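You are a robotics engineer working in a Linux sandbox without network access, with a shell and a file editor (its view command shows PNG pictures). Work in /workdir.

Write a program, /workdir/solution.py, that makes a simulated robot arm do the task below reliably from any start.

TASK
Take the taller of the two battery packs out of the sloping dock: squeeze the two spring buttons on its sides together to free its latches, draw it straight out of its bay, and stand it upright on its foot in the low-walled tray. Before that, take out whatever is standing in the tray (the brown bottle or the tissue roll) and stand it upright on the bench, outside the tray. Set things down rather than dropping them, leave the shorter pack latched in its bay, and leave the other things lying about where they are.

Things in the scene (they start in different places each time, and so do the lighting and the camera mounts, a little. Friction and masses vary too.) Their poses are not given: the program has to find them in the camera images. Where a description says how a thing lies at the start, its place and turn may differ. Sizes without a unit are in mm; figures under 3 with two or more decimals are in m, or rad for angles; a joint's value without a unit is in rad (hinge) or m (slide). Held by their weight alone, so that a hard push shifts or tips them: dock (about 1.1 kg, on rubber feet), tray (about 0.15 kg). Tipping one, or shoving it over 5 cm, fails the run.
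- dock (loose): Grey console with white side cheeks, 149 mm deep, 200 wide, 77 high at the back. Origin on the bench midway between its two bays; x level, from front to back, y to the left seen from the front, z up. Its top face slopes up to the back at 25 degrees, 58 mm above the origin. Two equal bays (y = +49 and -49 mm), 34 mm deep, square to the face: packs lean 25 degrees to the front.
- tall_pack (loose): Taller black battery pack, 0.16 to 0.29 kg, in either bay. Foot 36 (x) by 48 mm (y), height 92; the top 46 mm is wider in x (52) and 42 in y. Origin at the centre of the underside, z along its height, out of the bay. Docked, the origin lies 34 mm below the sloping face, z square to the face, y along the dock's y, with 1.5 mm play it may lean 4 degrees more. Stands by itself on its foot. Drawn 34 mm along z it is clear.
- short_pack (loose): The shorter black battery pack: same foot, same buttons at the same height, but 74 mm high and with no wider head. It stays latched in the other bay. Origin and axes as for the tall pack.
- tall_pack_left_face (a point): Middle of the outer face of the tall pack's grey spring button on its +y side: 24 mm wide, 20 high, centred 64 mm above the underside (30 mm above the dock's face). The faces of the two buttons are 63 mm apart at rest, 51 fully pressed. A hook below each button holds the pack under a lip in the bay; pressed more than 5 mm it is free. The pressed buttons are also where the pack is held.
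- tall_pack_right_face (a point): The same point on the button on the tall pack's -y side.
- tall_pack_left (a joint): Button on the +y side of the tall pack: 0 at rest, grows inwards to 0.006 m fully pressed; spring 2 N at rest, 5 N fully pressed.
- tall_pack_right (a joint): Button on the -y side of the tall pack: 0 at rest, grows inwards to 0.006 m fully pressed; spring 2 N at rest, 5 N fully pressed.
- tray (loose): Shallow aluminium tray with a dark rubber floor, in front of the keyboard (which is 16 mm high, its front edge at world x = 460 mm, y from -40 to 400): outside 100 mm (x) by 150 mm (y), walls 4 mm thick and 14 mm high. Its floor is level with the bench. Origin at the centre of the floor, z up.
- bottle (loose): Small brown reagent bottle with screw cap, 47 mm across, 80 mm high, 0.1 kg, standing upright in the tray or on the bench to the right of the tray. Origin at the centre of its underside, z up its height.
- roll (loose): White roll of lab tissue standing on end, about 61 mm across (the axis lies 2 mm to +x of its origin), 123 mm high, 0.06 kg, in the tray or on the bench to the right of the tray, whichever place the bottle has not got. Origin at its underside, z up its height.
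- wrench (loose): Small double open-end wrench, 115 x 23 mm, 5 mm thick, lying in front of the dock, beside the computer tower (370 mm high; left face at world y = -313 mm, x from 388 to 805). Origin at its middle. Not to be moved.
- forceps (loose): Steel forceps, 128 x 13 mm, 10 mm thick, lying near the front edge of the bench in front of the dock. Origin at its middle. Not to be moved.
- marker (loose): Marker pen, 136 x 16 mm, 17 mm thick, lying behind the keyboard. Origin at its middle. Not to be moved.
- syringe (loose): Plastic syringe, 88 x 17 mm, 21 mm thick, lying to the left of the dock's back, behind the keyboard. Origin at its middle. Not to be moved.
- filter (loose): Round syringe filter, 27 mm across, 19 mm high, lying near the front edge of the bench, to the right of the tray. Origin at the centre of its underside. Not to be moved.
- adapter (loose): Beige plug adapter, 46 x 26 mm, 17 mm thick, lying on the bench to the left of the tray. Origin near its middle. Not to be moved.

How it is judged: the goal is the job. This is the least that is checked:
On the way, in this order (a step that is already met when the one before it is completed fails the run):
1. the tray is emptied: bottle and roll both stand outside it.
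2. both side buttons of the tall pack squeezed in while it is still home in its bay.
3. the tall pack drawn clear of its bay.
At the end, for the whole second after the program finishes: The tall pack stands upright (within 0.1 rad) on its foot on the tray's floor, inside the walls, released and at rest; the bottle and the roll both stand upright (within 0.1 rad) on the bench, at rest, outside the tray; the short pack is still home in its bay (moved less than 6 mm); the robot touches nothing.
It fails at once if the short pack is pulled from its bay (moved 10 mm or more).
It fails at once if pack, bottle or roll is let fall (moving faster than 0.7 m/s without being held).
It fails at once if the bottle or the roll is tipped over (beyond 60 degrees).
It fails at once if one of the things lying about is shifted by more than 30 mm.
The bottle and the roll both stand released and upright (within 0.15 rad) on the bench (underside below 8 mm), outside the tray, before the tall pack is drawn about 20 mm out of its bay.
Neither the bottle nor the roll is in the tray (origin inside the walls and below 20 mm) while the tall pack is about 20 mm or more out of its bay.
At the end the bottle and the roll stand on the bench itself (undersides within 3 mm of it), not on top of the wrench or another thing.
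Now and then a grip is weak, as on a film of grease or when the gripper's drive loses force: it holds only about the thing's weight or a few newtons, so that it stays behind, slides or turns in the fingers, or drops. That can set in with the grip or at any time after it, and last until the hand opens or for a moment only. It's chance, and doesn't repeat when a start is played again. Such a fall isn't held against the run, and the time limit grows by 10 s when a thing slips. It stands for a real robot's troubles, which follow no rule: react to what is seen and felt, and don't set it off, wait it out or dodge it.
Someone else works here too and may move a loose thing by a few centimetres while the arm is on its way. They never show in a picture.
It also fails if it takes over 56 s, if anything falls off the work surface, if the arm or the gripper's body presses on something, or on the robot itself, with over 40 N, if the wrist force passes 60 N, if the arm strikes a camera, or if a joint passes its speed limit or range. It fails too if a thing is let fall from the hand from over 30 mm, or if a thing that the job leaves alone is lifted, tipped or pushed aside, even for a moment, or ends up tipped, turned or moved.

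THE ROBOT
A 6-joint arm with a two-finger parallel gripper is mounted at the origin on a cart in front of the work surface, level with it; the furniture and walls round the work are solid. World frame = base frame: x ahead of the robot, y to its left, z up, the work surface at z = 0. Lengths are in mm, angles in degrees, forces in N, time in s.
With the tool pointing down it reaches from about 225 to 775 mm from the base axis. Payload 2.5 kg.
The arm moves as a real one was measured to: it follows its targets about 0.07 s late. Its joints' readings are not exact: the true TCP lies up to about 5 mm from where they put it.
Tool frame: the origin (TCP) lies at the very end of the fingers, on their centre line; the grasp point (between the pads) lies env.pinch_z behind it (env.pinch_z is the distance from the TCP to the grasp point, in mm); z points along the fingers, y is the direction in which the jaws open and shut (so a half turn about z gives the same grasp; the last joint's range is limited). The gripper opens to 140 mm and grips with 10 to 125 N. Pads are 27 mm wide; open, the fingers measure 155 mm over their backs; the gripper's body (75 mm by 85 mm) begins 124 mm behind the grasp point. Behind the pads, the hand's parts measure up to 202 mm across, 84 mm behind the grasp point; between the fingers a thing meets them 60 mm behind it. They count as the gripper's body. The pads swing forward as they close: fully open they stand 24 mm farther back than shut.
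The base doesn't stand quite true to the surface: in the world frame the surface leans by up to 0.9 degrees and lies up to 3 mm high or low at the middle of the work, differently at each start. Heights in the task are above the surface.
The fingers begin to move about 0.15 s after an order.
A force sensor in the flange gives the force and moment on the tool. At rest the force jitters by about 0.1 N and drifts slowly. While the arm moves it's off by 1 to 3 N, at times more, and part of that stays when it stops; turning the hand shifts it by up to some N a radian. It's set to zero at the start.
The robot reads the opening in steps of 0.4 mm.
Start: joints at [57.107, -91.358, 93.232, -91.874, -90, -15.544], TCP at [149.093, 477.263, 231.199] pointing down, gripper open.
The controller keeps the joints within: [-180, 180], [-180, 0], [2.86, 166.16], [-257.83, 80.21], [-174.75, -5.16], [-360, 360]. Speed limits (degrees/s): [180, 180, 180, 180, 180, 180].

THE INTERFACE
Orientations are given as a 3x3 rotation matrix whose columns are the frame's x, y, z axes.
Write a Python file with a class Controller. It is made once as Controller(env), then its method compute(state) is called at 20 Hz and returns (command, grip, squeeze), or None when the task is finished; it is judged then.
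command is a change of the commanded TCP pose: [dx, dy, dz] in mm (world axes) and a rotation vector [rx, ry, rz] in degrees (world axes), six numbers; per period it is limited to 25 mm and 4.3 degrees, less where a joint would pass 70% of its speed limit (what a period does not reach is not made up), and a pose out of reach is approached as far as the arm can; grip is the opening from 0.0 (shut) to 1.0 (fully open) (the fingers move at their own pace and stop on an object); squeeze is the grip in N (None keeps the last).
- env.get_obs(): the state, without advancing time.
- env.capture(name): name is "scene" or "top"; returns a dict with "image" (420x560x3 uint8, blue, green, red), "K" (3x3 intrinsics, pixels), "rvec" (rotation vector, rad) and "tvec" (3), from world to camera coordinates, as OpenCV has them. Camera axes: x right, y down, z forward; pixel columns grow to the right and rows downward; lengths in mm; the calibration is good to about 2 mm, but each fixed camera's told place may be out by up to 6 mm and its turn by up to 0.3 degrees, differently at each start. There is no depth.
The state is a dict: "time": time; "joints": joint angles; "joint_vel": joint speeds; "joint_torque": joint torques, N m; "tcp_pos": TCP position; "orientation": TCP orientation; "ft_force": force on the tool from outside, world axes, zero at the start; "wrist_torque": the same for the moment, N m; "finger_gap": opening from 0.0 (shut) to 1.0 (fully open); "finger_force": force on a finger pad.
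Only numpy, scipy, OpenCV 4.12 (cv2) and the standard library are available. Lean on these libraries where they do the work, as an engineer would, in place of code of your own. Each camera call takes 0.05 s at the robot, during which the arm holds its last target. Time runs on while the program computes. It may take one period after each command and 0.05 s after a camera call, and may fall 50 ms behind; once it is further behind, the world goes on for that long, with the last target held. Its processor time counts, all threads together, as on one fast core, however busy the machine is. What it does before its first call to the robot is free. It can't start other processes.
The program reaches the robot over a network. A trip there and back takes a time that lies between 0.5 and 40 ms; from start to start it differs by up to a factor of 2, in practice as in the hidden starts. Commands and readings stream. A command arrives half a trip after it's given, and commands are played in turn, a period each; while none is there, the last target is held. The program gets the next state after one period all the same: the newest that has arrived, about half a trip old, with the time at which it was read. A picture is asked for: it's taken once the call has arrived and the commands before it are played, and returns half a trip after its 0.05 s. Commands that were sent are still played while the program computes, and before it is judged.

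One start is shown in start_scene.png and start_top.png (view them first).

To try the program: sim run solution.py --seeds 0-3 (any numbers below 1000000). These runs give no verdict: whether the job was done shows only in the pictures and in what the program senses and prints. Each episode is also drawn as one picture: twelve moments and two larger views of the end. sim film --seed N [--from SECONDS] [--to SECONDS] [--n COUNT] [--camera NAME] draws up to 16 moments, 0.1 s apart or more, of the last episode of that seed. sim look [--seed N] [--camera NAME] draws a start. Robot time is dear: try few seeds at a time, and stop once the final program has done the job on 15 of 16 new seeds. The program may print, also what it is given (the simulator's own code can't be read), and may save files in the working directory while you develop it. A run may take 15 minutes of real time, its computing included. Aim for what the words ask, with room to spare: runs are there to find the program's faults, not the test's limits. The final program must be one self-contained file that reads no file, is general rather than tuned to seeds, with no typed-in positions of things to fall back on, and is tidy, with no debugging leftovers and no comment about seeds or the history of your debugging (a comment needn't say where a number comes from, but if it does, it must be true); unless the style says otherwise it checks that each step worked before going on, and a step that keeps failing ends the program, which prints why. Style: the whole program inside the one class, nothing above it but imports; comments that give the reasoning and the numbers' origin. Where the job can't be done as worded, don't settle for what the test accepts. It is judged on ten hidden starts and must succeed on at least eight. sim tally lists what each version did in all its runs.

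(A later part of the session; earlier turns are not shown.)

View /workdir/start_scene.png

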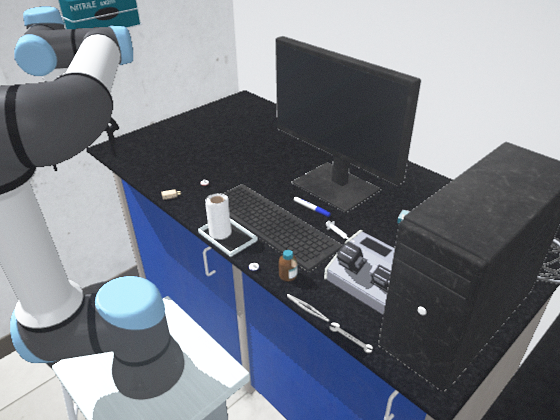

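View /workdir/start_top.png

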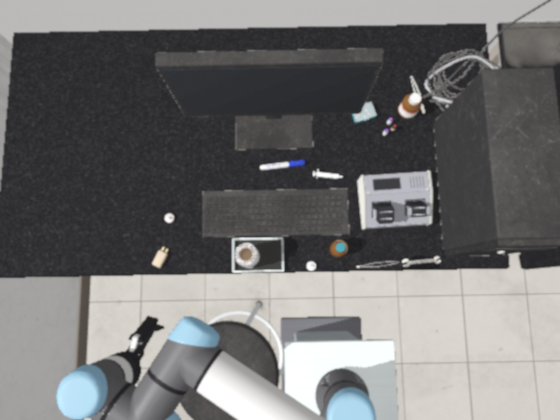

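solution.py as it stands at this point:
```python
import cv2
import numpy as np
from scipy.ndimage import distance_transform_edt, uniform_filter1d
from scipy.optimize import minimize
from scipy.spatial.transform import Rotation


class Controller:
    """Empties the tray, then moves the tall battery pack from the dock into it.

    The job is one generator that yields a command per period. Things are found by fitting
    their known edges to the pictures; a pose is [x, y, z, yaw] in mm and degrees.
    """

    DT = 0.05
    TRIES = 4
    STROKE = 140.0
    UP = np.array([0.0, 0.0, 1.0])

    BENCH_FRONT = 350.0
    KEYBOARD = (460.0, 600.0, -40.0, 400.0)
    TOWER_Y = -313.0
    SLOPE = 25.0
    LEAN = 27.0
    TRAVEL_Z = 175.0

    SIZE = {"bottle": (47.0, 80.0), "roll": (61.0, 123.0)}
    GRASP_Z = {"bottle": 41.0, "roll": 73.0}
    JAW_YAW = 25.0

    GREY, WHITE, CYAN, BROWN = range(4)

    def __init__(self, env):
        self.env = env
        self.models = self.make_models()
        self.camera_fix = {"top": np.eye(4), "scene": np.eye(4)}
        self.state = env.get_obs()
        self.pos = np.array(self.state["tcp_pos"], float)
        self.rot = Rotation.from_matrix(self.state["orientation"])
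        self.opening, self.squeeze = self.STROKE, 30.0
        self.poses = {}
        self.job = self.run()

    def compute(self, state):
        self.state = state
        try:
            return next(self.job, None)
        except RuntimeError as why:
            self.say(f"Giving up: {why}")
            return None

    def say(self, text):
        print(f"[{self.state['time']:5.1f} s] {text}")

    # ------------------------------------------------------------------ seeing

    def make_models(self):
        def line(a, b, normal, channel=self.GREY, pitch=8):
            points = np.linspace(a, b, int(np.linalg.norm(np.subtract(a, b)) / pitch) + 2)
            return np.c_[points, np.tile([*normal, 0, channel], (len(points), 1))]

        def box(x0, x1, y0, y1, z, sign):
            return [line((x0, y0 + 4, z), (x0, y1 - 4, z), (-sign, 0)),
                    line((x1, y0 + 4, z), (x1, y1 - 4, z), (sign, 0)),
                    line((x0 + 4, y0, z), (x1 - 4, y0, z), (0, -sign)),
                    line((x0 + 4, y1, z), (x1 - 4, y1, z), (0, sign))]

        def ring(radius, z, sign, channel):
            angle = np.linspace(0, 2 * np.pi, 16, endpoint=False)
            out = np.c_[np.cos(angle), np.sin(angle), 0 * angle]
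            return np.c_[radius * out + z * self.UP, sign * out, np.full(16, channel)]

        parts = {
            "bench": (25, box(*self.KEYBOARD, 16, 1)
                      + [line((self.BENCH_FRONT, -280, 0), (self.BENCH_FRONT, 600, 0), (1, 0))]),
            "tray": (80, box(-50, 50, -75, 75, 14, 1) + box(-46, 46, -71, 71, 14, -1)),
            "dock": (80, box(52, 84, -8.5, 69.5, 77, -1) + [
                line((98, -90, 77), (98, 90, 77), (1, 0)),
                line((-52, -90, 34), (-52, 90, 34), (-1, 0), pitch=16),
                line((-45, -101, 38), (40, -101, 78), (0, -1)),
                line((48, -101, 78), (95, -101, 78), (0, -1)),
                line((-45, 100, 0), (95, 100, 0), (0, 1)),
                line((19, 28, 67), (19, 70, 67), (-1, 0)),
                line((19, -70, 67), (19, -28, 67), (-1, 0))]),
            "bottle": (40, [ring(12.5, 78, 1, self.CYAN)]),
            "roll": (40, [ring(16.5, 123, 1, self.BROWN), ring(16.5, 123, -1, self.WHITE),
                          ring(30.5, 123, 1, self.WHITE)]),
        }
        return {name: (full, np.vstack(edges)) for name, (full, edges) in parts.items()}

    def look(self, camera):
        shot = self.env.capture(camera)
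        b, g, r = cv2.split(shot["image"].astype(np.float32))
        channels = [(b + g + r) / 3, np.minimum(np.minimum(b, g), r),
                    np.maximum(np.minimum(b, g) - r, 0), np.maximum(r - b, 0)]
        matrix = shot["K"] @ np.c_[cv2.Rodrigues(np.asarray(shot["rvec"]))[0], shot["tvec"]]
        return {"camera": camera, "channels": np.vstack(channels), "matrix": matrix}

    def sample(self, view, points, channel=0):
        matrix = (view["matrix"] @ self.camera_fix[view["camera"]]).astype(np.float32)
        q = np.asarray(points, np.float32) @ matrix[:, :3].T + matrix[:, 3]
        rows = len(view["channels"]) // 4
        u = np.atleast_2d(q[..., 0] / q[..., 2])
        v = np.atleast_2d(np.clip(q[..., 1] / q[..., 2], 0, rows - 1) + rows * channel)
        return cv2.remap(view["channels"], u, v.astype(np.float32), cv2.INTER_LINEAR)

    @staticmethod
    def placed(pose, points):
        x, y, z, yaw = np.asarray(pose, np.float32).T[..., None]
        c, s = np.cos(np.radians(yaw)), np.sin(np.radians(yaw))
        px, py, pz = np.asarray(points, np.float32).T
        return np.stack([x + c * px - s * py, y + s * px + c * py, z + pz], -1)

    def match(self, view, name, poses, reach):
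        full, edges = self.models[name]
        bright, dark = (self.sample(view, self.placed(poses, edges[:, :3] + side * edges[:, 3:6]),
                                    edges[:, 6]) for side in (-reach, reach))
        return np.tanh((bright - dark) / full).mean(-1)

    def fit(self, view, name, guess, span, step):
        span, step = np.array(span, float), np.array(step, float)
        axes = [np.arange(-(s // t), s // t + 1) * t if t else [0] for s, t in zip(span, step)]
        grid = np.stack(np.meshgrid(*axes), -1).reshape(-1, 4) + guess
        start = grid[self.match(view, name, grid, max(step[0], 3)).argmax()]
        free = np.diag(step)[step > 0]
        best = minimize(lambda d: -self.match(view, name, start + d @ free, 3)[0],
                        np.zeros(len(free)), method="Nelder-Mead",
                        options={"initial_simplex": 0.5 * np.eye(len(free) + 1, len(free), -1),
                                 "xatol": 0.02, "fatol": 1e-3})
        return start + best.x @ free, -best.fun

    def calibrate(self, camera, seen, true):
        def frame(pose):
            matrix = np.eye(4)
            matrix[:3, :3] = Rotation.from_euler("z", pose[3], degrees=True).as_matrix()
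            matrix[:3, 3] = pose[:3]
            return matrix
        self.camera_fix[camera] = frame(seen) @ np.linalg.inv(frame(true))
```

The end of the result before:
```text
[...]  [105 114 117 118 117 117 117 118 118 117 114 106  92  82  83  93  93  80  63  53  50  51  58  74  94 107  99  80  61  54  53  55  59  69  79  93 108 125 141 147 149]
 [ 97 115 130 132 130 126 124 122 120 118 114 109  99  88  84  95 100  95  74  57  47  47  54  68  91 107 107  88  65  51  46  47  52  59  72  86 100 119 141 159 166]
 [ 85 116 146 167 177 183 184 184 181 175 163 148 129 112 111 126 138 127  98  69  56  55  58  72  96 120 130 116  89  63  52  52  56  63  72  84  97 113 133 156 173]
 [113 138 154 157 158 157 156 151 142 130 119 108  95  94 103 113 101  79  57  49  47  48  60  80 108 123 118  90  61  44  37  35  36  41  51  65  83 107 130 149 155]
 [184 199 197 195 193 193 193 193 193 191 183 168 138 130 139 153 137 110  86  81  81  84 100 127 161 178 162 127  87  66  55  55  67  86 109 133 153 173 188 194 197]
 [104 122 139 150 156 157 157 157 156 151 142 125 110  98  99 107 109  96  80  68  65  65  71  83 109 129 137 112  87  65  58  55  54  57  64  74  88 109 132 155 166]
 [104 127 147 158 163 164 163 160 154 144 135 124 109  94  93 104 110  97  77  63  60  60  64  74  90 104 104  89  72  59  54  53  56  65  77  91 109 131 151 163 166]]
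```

```bash
cd /workdir; python3 - <<'E'
s=open('solution.py').read()
s=s[:s.index('    def calibrate(')]
s=s.replace('''        self.camera_fix = {"top": np.eye(4), "scene": np.eye(4)}
''','''        self.top_fix = np.eye(4)
''').replace('self.poses = {}','self.poses, self.scene_bias = {}, {}')
s=s.replace('''        matrix = (view["matrix"] @ self.camera_fix[view["camera"]]).astype(np.float32)
''','''        fix = self.top_fix if view["camera"] == "top" else np.eye(4)
        matrix = (view["matrix"] @ fix).astype(np.float32)
''')
s=s.replace('''ring(30.5, 123, 1, self.WHITE)]),
''','''ring(30.5, 123, 1, self.WHITE)]),
            "pack": (40, [line((x + s * 2.5, -13, 92), (x + s * 2.5, 13, 92), (s, 0), pitch=6)
                          for x in (-10, 10) for s in (-1, 1)]),
''').replace('LEAN = 27.0','LEAN = 26.0')
s+='''    def survey(self):
        top, scene = self.look("top"), self.look("scene")
        shift, quality = self.fit(top, "bench", [0, 0, 0, 0], [16, 16, 0, 0], [2, 2, 0, 0.3])
        if quality < 0.35:
            raise RuntimeError("the keyboard and the bench's edge were not recognised")
        self.top_fix[:3, :3] = self.turn(shift[3]).as_matrix()
        self.top_fix[:3, 3] = shift[:3]
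        searches = {"tray": ([410, 200, 0, 0], [40, 240, 0, 15], [4, 4, 0, 5]),
                    "bottle": ([490, 70, 0, 0], [140, 390, 0, 0], [4, 4, 0, 0]),
                    "roll": ([490, 70, 0, 0], [140, 390, 0, 0], [4, 4, 0, 0]),
                    "dock": ([610, -150, 0, 0], [120, 90, 0, 45], [6, 6, 0, 5])}
        for name, search in searches.items():
            self.poses[name], quality = self.fit(top, name, *search)
            if quality < 0.4:
                raise RuntimeError(f"the {name} was not found")
        for name in ("tray", "bottle", "roll"):
            seen, _ = self.fit(scene, name, self.poses[name], [30, 30, 0, 0], [3, 3, 0, 0])
            self.scene_bias[name] = seen - self.poses[name]
        self.clutter = self.clutter_map(top)
        self.bay = self.tall_bay(top)

    def tall_bay(self, top):
        ratios = []
        for bay in (49, -49):
            def brightness(xs):
                points = [[x, y, 92] for x in xs for y in range(-12, 13, 4)]
                points = self.tilt(self.SLOPE).apply(points) + [14.4, bay, 27.2]
                return self.sample(top, self.placed(self.poses["dock"], points)).mean()
            ratios.append(brightness((-25, -23, -21)) / brightness((-2, 0, 2)))
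        if max(ratios) < 1.2 * min(ratios):
            raise RuntimeError("the two packs could not be told apart")
        return 49 if ratios[0] < ratios[1] else -49

    def find(self, name, camera, guess=None, reach=60):
        guess = self.poses[name] if guess is None else guess
        bias = self.scene_bias.get(name, 0) if camera == "scene" else 0
        turns = name in ("tray", "dock", "pack")
        pose, quality = self.fit(self.look(camera), name, guess + bias,
                                 [reach, reach, 0, 15], [4, 4, 0, 5 * turns])
        return pose - bias if quality > 0.33 else None

    def moved(self, name, camera):
        pose = self.find(name, camera)
        if pose is None:
            return False
        change = pose - self.poses[name]
        if np.linalg.norm(change[:2]) < 4 and abs(change[3]) < 2.5:
            return False
        self.say(f"The {name} has moved by {np.linalg.norm(change[:2]):.0f} mm")
        self.poses[name] = pose
        return True

    def bench_grid(self):
        x, y = np.mgrid[self.BENCH_FRONT + 8:700:4, -100:720:4]
        return np.stack([x, y, 0 * x], -1)

    def clutter_map(self, top):
        grey = self.sample(top, self.bench_grid()).astype(np.uint8)
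        bench = cv2.medianBlur(grey, 61)
        return grey > bench + 25.0

    def free_spot(self, name):
        grid = self.bench_grid()
        x, y = grid[..., 0], grid[..., 1]
        x0, x1, y0, y1 = self.KEYBOARD
        to_keyboard = np.hypot(x - np.clip(x, x0, x1), y - np.clip(y, y0, y1))
        busy = self.clutter | self.clutter_map(self.look("top"))
        room = np.minimum(4 * distance_transform_edt(~busy) - 15,
                          np.minimum(to_keyboard, x - self.BENCH_FRONT)) - self.SIZE[name][0] / 2
        way = np.linalg.norm(grid - self.poses[name][:3], axis=-1)
        usable = (y > self.poses["tray"][1] + 140) & (np.hypot(x, y) < 740) & (room > 8)
        if not usable.any():
            raise RuntimeError("there is no free place on the bench")
        merit = np.where(usable, np.minimum(room, 25) - 0.05 * way, -np.inf)
        return grid[np.unravel_index(merit.argmax(), merit.shape)]

    # ------------------------------------------------------------------ moving

    @staticmethod
    def turn(yaw):
        return Rotation.from_euler("z", yaw, degrees=True)

    @staticmethod
    def tilt(lean):
        return Rotation.from_euler("y", -lean, degrees=True)

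    def hand(self, yaw, lean=0.0, roll=0.0):
        return (self.turn(yaw) * self.tilt(lean)
                * Rotation.from_euler("x", 180 - roll, degrees=True))

    @property
    def gap(self):
        return self.state["finger_gap"] * self.STROKE

    @property
    def force(self):
        return np.array(self.state["ft_force"], float)

    def step(self, pos, rot):
        command = np.r_[pos - self.pos, (rot * self.rot.inv()).as_rotvec(degrees=True)]
        self.pos, self.rot = pos, rot
        return command, self.opening / self.STROKE, self.squeeze

    def wait(self, seconds):
        for _ in range(round(seconds / self.DT)):
            yield self.step(self.pos, self.rot)

    def move(self, *legs, ramp=0.3, limit=15.0):
        """Runs through legs of (position, orientation, speed). False if a force stops it."""
        start = self.rot
        knots, times = [np.r_[self.pos, 0, 0, 0]], [0.0]
        for pos, rot, speed in legs:
            knots.append(np.r_[pos, (rot * start.inv()).as_rotvec(degrees=True)])
            change = knots[-1] - knots[-2]
            times.append(times[-1] + max(np.linalg.norm(change[:3]) / speed,
                                         np.linalg.norm(change[3:]) / 60, 0.01))
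        clock = np.arange(-ramp / 2, times[-1] + ramp / 2 + self.DT, self.DT)
        path = np.array([np.interp(clock, times, column) for column in np.transpose(knots)]).T
        path = uniform_filter1d(path, int(ramp / self.DT) | 1, axis=0, mode="nearest")
        path = np.vstack([path, np.tile(knots[-1], (3, 1))])
        rest = self.force
        for point in path:
            if np.linalg.norm(self.force - rest) > limit:
                yield self.step(np.array(self.state["tcp_pos"], float), self.rot)
                return False
            yield self.step(point[:3], Rotation.from_rotvec(point[3:], degrees=True) * start)
        return True

    def travel(self, *legs, ramp=0.3):
        if not (yield from self.move(*legs, ramp=ramp, limit=25.0)):
            raise RuntimeError("the arm met something in its way")

    def rest_force(self):
        readings = []
        for _ in range(3):
            yield from self.wait(self.DT)
            readings.append(self.force)
        return np.mean(readings, 0)

    def set_jaws(self, opening, speed=200.0):
        while abs(self.opening - opening) > 1e-6:
            self.opening += np.clip(opening - self.opening, -speed * self.DT, speed * self.DT)
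            yield from self.wait(self.DT)
        yield from self.wait(0.25)
        for _ in range(30):
            before = self.gap
            yield from self.wait(2 * self.DT)
            if abs(self.gap - before) < 0.5:
                return

    def set_down(self, floor):
        """Lowers the held thing until the surface takes it; floor is the TCP's height then."""
        if (yield from self.move((np.r_[self.pos[:2], min(floor + 11, self.pos[2])], self.rot, 50),
                                 ramp=0.15, limit=6.0)):
            rest = yield from self.rest_force()
            while self.force[2] - rest[2] < 3 and self.pos[2] > floor - 12:
                yield self.step(self.pos - 12 * self.DT * self.UP, self.rot)
            self.say(f"touch at {self.state['tcp_pos'][2] - floor:.1f}")
            yield self.step(np.r_[self.pos[:2], self.state["tcp_pos"][2]], self.rot)

    # ------------------------------------------------------------------ the job

    def run(self):
        self.survey()
        for name in self.SIZE:
            if self.in_tray(self.poses[name], 0):
                yield from self.clear_away(name)
        yield from self.fetch_pack()
        self.say("Done")

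    def in_tray(self, pose, margin):
        tray = self.poses["tray"]
        x, y, _ = self.turn(-tray[3]).apply(pose[:3] - tray[:3])
        return abs(x) < 46 + margin and abs(y) < 71 + margin

    def clear_away(self, name):
        width, height = self.SIZE[name]
        for _ in range(self.TRIES):
            if (yield from self.grasp_standing(name)):
                yield from self.carry_standing(name)
            yield from self.set_jaws(width + 35, 100)
            yield from self.travel((np.r_[self.pos[:2], self.TRAVEL_Z], self.rot, 250))
            pose = self.find(name, "scene", np.r_[self.pos[:2], 0, 0])
            if pose is None:
                raise RuntimeError(f"the {name} is no longer seen standing")
            self.poses[name] = pose
            if not self.in_tray(pose, width / 2 + 40):
                self.say(f"The {name} stands on the bench")
                return
        raise RuntimeError(f"the {name} could not be taken out of the tray")

    def grasp_standing(self, name):
        width, height = self.SIZE[name]
        rot = self.hand(self.JAW_YAW)
        self.opening, self.squeeze = width + 55, 25.0
        tip = self.GRASP_Z[name] - self.env.pinch_z
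        for _ in range(self.TRIES):
            above = self.poses[name][:3] + (height + 20) * self.UP
            yield from self.travel((np.r_[above[:2], self.TRAVEL_Z], rot, 350), (above, rot, 200))
            if self.moved(name, "scene"):
                continue
            self.spot = self.free_spot(name)
            free = yield from self.move((np.r_[above[:2], tip], rot, 120), limit=6.0)
            if free and not self.moved(name, "scene"):
                break
            yield from self.travel((np.r_[self.pos[:2], self.TRAVEL_Z], rot, 200))
        else:
            raise RuntimeError(f"the fingers could not be brought round the {name}")
        yield from self.set_jaws(width + 16)
        yield from self.set_jaws(width - 25, 60)
        self.say(f"gap {self.gap:.1f}")
        return abs(self.gap - width) < 8

    def carry_standing(self, name):
        floor, gap = self.pos[2], self.gap
        seen = self.find(name, "scene", reach=20)
        offset = (self.poses[name] if seen is None else seen) - np.r_[self.pos, 0]
        lifted = self.pos + 32 * self.UP
        goal = np.r_[self.spot[:2], lifted[2]]
        for point, speed in ((lifted, 100), (goal, 200)):
            yield from self.travel((point, self.rot, speed))
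            expected = np.r_[self.pos, 0] + offset
            seen = self.find(name, "scene", expected)
            self.say(f"held {None if seen is None else (seen - expected).round(1)}")
            if seen is None or np.linalg.norm(seen - expected) > 8 or self.gap < gap - 4:
                self.say(f"The {name} has slipped")
                break
        yield from self.set_down(floor)

    def pack_grasp(self):
        dock = self.poses["dock"]
        axis = self.turn(dock[3]).apply(self.tilt(self.SLOPE).apply(self.UP))
        buttons = self.placed(dock, [[0, self.bay, 58]])[0] + 30 * axis
        room = min(buttons[1] + behind * axis[1] - half - self.TOWER_Y
                   for behind, half in ((100, 73), (200, 68)))
        rot = self.hand(dock[3], self.LEAN, np.clip((8 - room) / 2, 0, 3))
        return buttons + self.env.pinch_z * rot.apply(self.UP), rot, axis

    def fetch_pack(self):
        for _ in range(self.TRIES):
            if (yield from self.grasp_pack()) and (yield from self.draw_pack()):
                break
            yield from self.set_jaws(80)
            yield from self.travel((self.pos + 75 * self.pack_grasp()[2], self.rot, 150))
        else:
            raise RuntimeError("the pack could not be drawn from its bay")
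        yield from self.deliver_pack()

    def grasp_pack(self):
        self.opening, self.squeeze = 80.0, 30.0
        self.moved("dock", "top")
        for _ in range(self.TRIES):
            tcp, rot, axis = self.pack_grasp()
            legs = [(tcp + 80 * axis, rot, 200)]
            if np.linalg.norm(self.pos - tcp) > 150:
                far = tcp + 125 * axis
                legs = [(far + [0, 100, 10], rot, 400), (far, rot, 300)] + legs
            yield from self.travel(*legs)
            if self.moved("dock", "top"):
                continue
            self.moved("tray", "top")
            free = yield from self.move((tcp + 35 * axis, rot, 100), (tcp, rot, 50), limit=7.0)
            if free and not self.moved("dock", "top"):
                break
            yield from self.travel((self.pos + (80 - (self.pos - tcp) @ axis) * axis, rot, 100))
        else:
            raise RuntimeError("the fingers could not be brought beside the buttons")
        rest = yield from self.rest_force()
        across = rot.apply([0, 1, 0])
        for _ in range(26):
            self.opening = max(self.opening - 40 * self.DT, 30)
            yield self.step(self.pos + self.give(rest, [across]), rot)
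        self.opening = 20.0
        yield from self.wait(0.2)
        self.say(f"gap {self.gap:.1f} shift {(self.pos - tcp).round(1)} room")
        self.rest = rest
        return 48 < self.gap < 53

    def give(self, rest, directions):
        loads = np.array(directions) @ (self.force - rest)
        speeds = np.clip(2.0 * (loads - np.clip(loads, -0.7, 0.7)), -8, 8)
        return speeds * self.DT @ directions

    def draw_pack(self):
        home, gap = self.pos, self.gap
        axis = self.pack_grasp()[2]
        across = self.rot.apply([0, 1, 0])
        sideways = [across, np.cross(axis, across)]
        out = 0.0
        while out < 60:
            if (self.rest - self.force) @ axis > 9 or self.gap < gap - 2.5:
                self.say("The pack did not come with the fingers")
                yield from self.move((home, self.rot, 50), limit=10.0)
                return False
            ahead = min(15 + 3 * out, 90) * self.DT
            out += ahead
            yield self.step(self.pos + ahead * axis + self.give(self.rest, sideways), self.rot)
        return True

    def deliver_pack(self):
        axis = self.pack_grasp()[2]
        floor = 64 - self.env.pinch_z
        tray = self.poses["tray"]
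        rot = self.hand(tray[3])
        high = floor + 145
        clear = self.pos + axis * (high - 10 - self.pos[2]) / axis[2]
        yield from self.travel((clear, self.rot, 150), (np.r_[tray[:2], high], rot, 350),
                               (np.r_[tray[:2], floor + 40], rot, 250), ramp=0.4)
        if self.moved("tray", "scene"):
            tray = self.poses["tray"]
            yield from self.travel((np.r_[tray[:2], floor + 40], self.hand(tray[3]), 100))
        if self.gap < 48:
            raise RuntimeError("the pack was lost")
        yield from self.set_down(floor)
        yield from self.set_jaws(85, 60)
        yield from self.travel((self.pos + 90 * self.UP, self.rot, 150),
                               (np.r_[self.pos[0] - 20, self.pos[1] + 170, 200], self.rot, 300))
        self.say(f"pack {self.find('pack', 'top', tray)} tray {tray}")
'''
open('solution.py','w').write(s)
E
cat > wrap.txt <<'E'


import pickle as _p, time as _t
_Base = Controller
class Controller(_Base):
    def __init__(s, env):
        s.log=dict(st=[],shots=[],fits=[],says=[]); cap=env.capture
        class E:
            pinch_z=env.pinch_z
            def get_obs(e): return env.get_obs()
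            def capture(e,n):
                c=cap(n); s.log['shots'].append((s.state['time'],n,c,s.state)); return c
        super().__init__(E())
    def fit(s,view,name,*a):
        r=super().fit(view,name,*a); s.log['fits'].append((s.state['time'],view['camera'],name,r[0],r[1])); return r
    def say(s,t):
        s.log['says'].append((s.state['time'],t)); super().say(t)
    def compute(s,state):
        try: r=super().compute(state)
        except Exception:
            import traceback; print(traceback.format_exc()); r=None
        s.log['st'].append(dict(state,cmd=s.pos.copy(),opening=s.opening))
        if r is None:
            s.log['fix']=s.top_fix; s.log['end']=[s.env.capture(n) for n in('top','scene')]
            f='logs/%d.pkl'%(_t.time_ns()//1000%10**10); _p.dump(s.log,open(f,'wb')); print(f)
        return r
E
mkdir -p logs; cat > go.sh <<'E'
cat solution.py wrap.txt > dev.py; sim run dev.py --seeds $1
E
bash go.sh 0-1
```

```text
seed 0: ran (12.27 s, 0.3 s of it while the program computed)
  peaks (forces smoothed over 0.04 s; joint_speed as a share of its limit): {'wrist_N': 3.13, 'joint_speed': 0.24}
  printed:
    [  3.6 s] The bottle has moved by 18 mm
    [  5.9 s] The bottle has moved by 18 mm
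    [  8.4 s] The bottle has moved by 18 mm
    [ 10.7 s] The bottle has moved by 18 mm
    [ 10.7 s] Giving up: the fingers could not be brought round the bottle
    logs/4772961817.pkl
seed 1: ran (48.09 s, 0.42 s of it while the program computed)
  peaks (forces smoothed over 0.04 s; joint_speed as a share of its limit): {'wrist_N': 19.79, 'joint_speed': 0.4}
  printed:
    [  5.5 s] gap 60.4
    [  6.4 s] held [0.3 0.4 0.  0. ]
    [  7.8 s] held [0.2 0.5 0.  0. ]
    [  9.8 s] touch at 0.1
    [ 15.7 s] gap 60.7
    [ 16.6 s] held [-4.1 -8.3  0.   0. ]
    [ 16.6 s] The roll has slipped
    [ 18.2 s] touch at 5.4
    [ 24.0 s] gap 60.4
    [ 25.0 s] held [ 0.2 -0.6  0.   0. ]
    [ 26.8 s] held [0.5 0.6 0.  0. ]
    [ 28.9 s] touch at -0.0
    [ 30.9 s] The roll stands on the bench
    [ 37.5 s] gap 49.7 shift [0.  1.2 0. ] room
    [ 43.3 s] touch at 2.3
    [ 46.5 s] pack [439.5786888  264.69622417   0.           2.20182489] tray [406.8337501  215.24236418   0.          -1.11823269]
    [ 46.5 s] Done
    logs/4826346329.pkl
seed 0 drawn, picture: /workdir/pics/film_18_0.png
seed 1 drawn, picture: /workdir/pics/film_18_1.png
2 run
```

View /workdir/pics/film_18_1.png

```bash
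cd /workdir; cat > show.py <<'E'
import sys,pickle,cv2,numpy as np
np.set_printoptions(suppress=True,precision=1,linewidth=200)
L=pickle.load(open(f'logs/{sys.argv[1]}.pkl','rb'))
for f in L['fits']: print('%.1f'%f[0],f[1],f[2],f[3],'%.2f'%f[4])
t0,t1=(float(sys.argv[2]),float(sys.argv[3])) if len(sys.argv)>2 else (0,99)
ims=[]
for t,n,c,st in [s for s in L['shots'] if t0<=s[0]<=t1][:20]:
    p=st['tcp_pos'] if t>1 else np.array([450,100,0.])
    u,v=cv2.projectPoints(p[None],c['rvec'],c['tvec'],c['K'],None)[0].ravel()
    im=cv2.resize(cv2.getRectSubPix(c['image'],(120,120),(float(u),float(v))),None,fx=3.2,fy=3.2,interpolation=cv2.INTER_CUBIC)
    cv2.putText(im,'%.1f %s'%(t,n),(5,20),0,.7,(0,255,255),2); ims.append(im)
while len(ims)%5: ims.append(ims[0]*0)
cv2.imwrite(f'pics/shots_{sys.argv[1]}.png',np.vstack([np.hstack(ims[i:i+5]) for i in range(0,len(ims),5)]))
E
cat > tr.py <<'E'
import sys,pickle,numpy as np
np.set_printoptions(suppress=True,precision=1,linewidth=200,floatmode='fixed')
L=pickle.load(open(f'logs/{sys.argv[1]}.pkl','rb'))
k=int(sys.argv[4]) if len(sys.argv)>4 else 1
for s in [s for s in L['st'] if float(sys.argv[2])<=s['time']<=float(sys.argv[3])][::k]:
    print('%.2f'%s['time'],s['tcp_pos'],s['cmd']-s['tcp_pos'],'F',s['ft_force'],'op %.0f gap %.1f ff %.1f'%(s['opening'],s['finger_gap']*140,s['finger_force']))
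E
python3 show.py 4772961817; python3 show.py 4826346329
```

View /workdir/pics/shots_4772961817.png

View /workdir/pics/shots_4826346329.png

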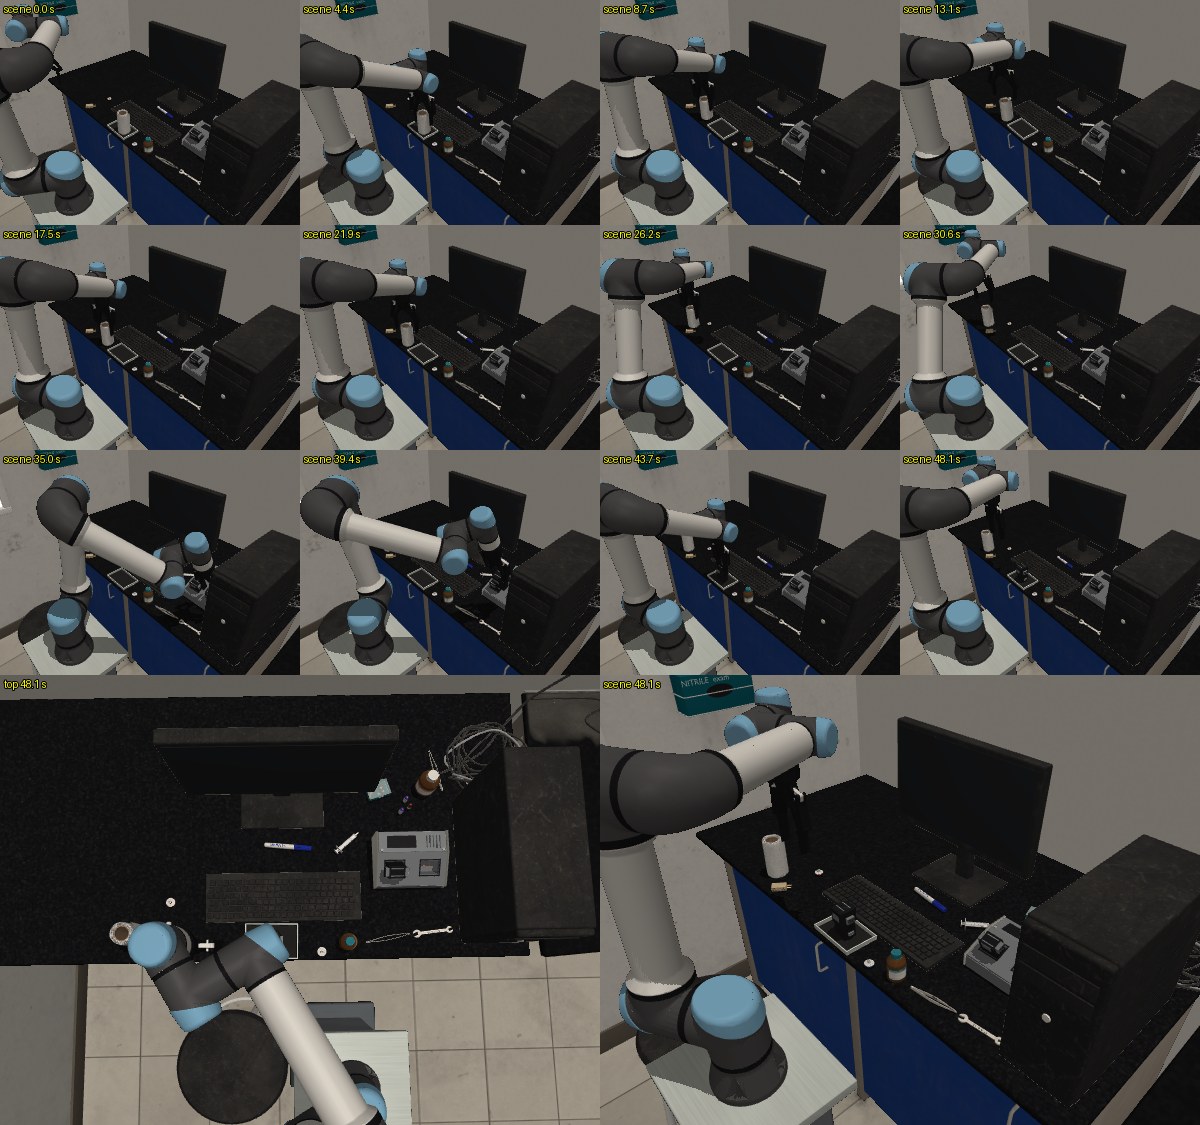

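```text
0.0 top bench [ 4.6  0.5  0.  -0. ] 0.71
0.0 top tray [402.8 280.    0.    0.8] 0.70
0.0 top bottle [403.5 267.6   0.    0. ] 0.96
0.0 top roll [ 474.8 -107.6    0.     0. ] 0.77
0.0 top dock [ 635.7 -184.7    0.    -0.7] 0.75
0.0 scene tray [407.5 287.1   0.    0.8] 0.56
0.0 scene bottle [411.5 278.3   0.    0. ] 0.88
0.0 scene roll [ 476.8 -107.8    0.     0. ] 0.77
2.3 scene bottle [412.9 279.4   0.    0. ] 0.61
3.6 scene bottle [402. 263.   0.   0.] 0.58
5.9 scene bottle [411.5 278.3   0.    0. ] 0.87
7.1 scene bottle [412.6 279.3   0.    0. ] 0.61
8.4 scene bottle [401.9 263.1   0.    0. ] 0.58
10.7 scene bottle [411.7 278.3   0.    0. ] 0.87
0.0 top bench [-4.6  8.2  0.  -0.1] 0.74
0.0 top tray [406.8 215.2   0.   -1.1] 0.65
0.0 top bottle [400.1   2.4   0.    0. ] 0.96
0.0 top roll [403.  197.5   0.    0. ] 0.78
0.0 top dock [ 600.6 -177.1    0.    -0.1] 0.75
0.0 scene tray [408.1 216.6   0.   -1.1] 0.57
0.0 scene bottle [404.6   5.8   0.    0. ] 0.88
0.0 scene roll [405.2 199.4   0.    0. ] 0.79
2.4 scene roll [404.9 198.5   0.    0. ] 0.71
3.8 scene roll [403.8 198.2   0.    0. ] 0.71
5.5 scene roll [405.1 195.7   0.    0. ] 0.66
6.4 scene roll [405.5 196.1  32.    0. ] 0.65
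7.8 scene roll [400.3 354.7  32.    0. ] 0.62
11.8 scene roll [403.7 353.6   0.    0. ] 0.68
12.6 scene roll [403.8 353.6   0.    0. ] 0.69
14.0 scene roll [403.7 353.4   0.    0. ] 0.67
15.7 scene roll [404.  351.7   0.    0. ] 0.64
16.6 scene roll [399.9 343.4  32.    0. ] 0.65
20.2 scene roll [406.1 348.7   0.    0. ] 0.65
20.9 scene roll [406.8 348.4   0.    0. ] 0.65
22.4 scene roll [406.4 348.5   0.    0. ] 0.65
24.0 scene roll [406.4 345.5   0.    0. ] 0.62
25.0 scene roll [406.6 344.9  32.    0. ] 0.65
26.8 scene roll [429.  599.3  32.    0. ] 0.55
30.9 scene roll [431.9 598.6   0.    0. ] 0.67
30.9 top dock [ 600.7 -177.2    0.    -0.1] 0.73
33.9 top dock [ 600.9 -177.4    0.     0.1] 0.75
33.9 top tray [406.9 215.2   0.   -1.1] 0.66
35.8 top dock [ 600.5 -176.7    0.    -0.3] 0.70
41.3 scene tray [407.6 216.5   0.   -0.7] 0.55
46.5 top pack [439.6 264.7   0.    2.2] 0.55
```

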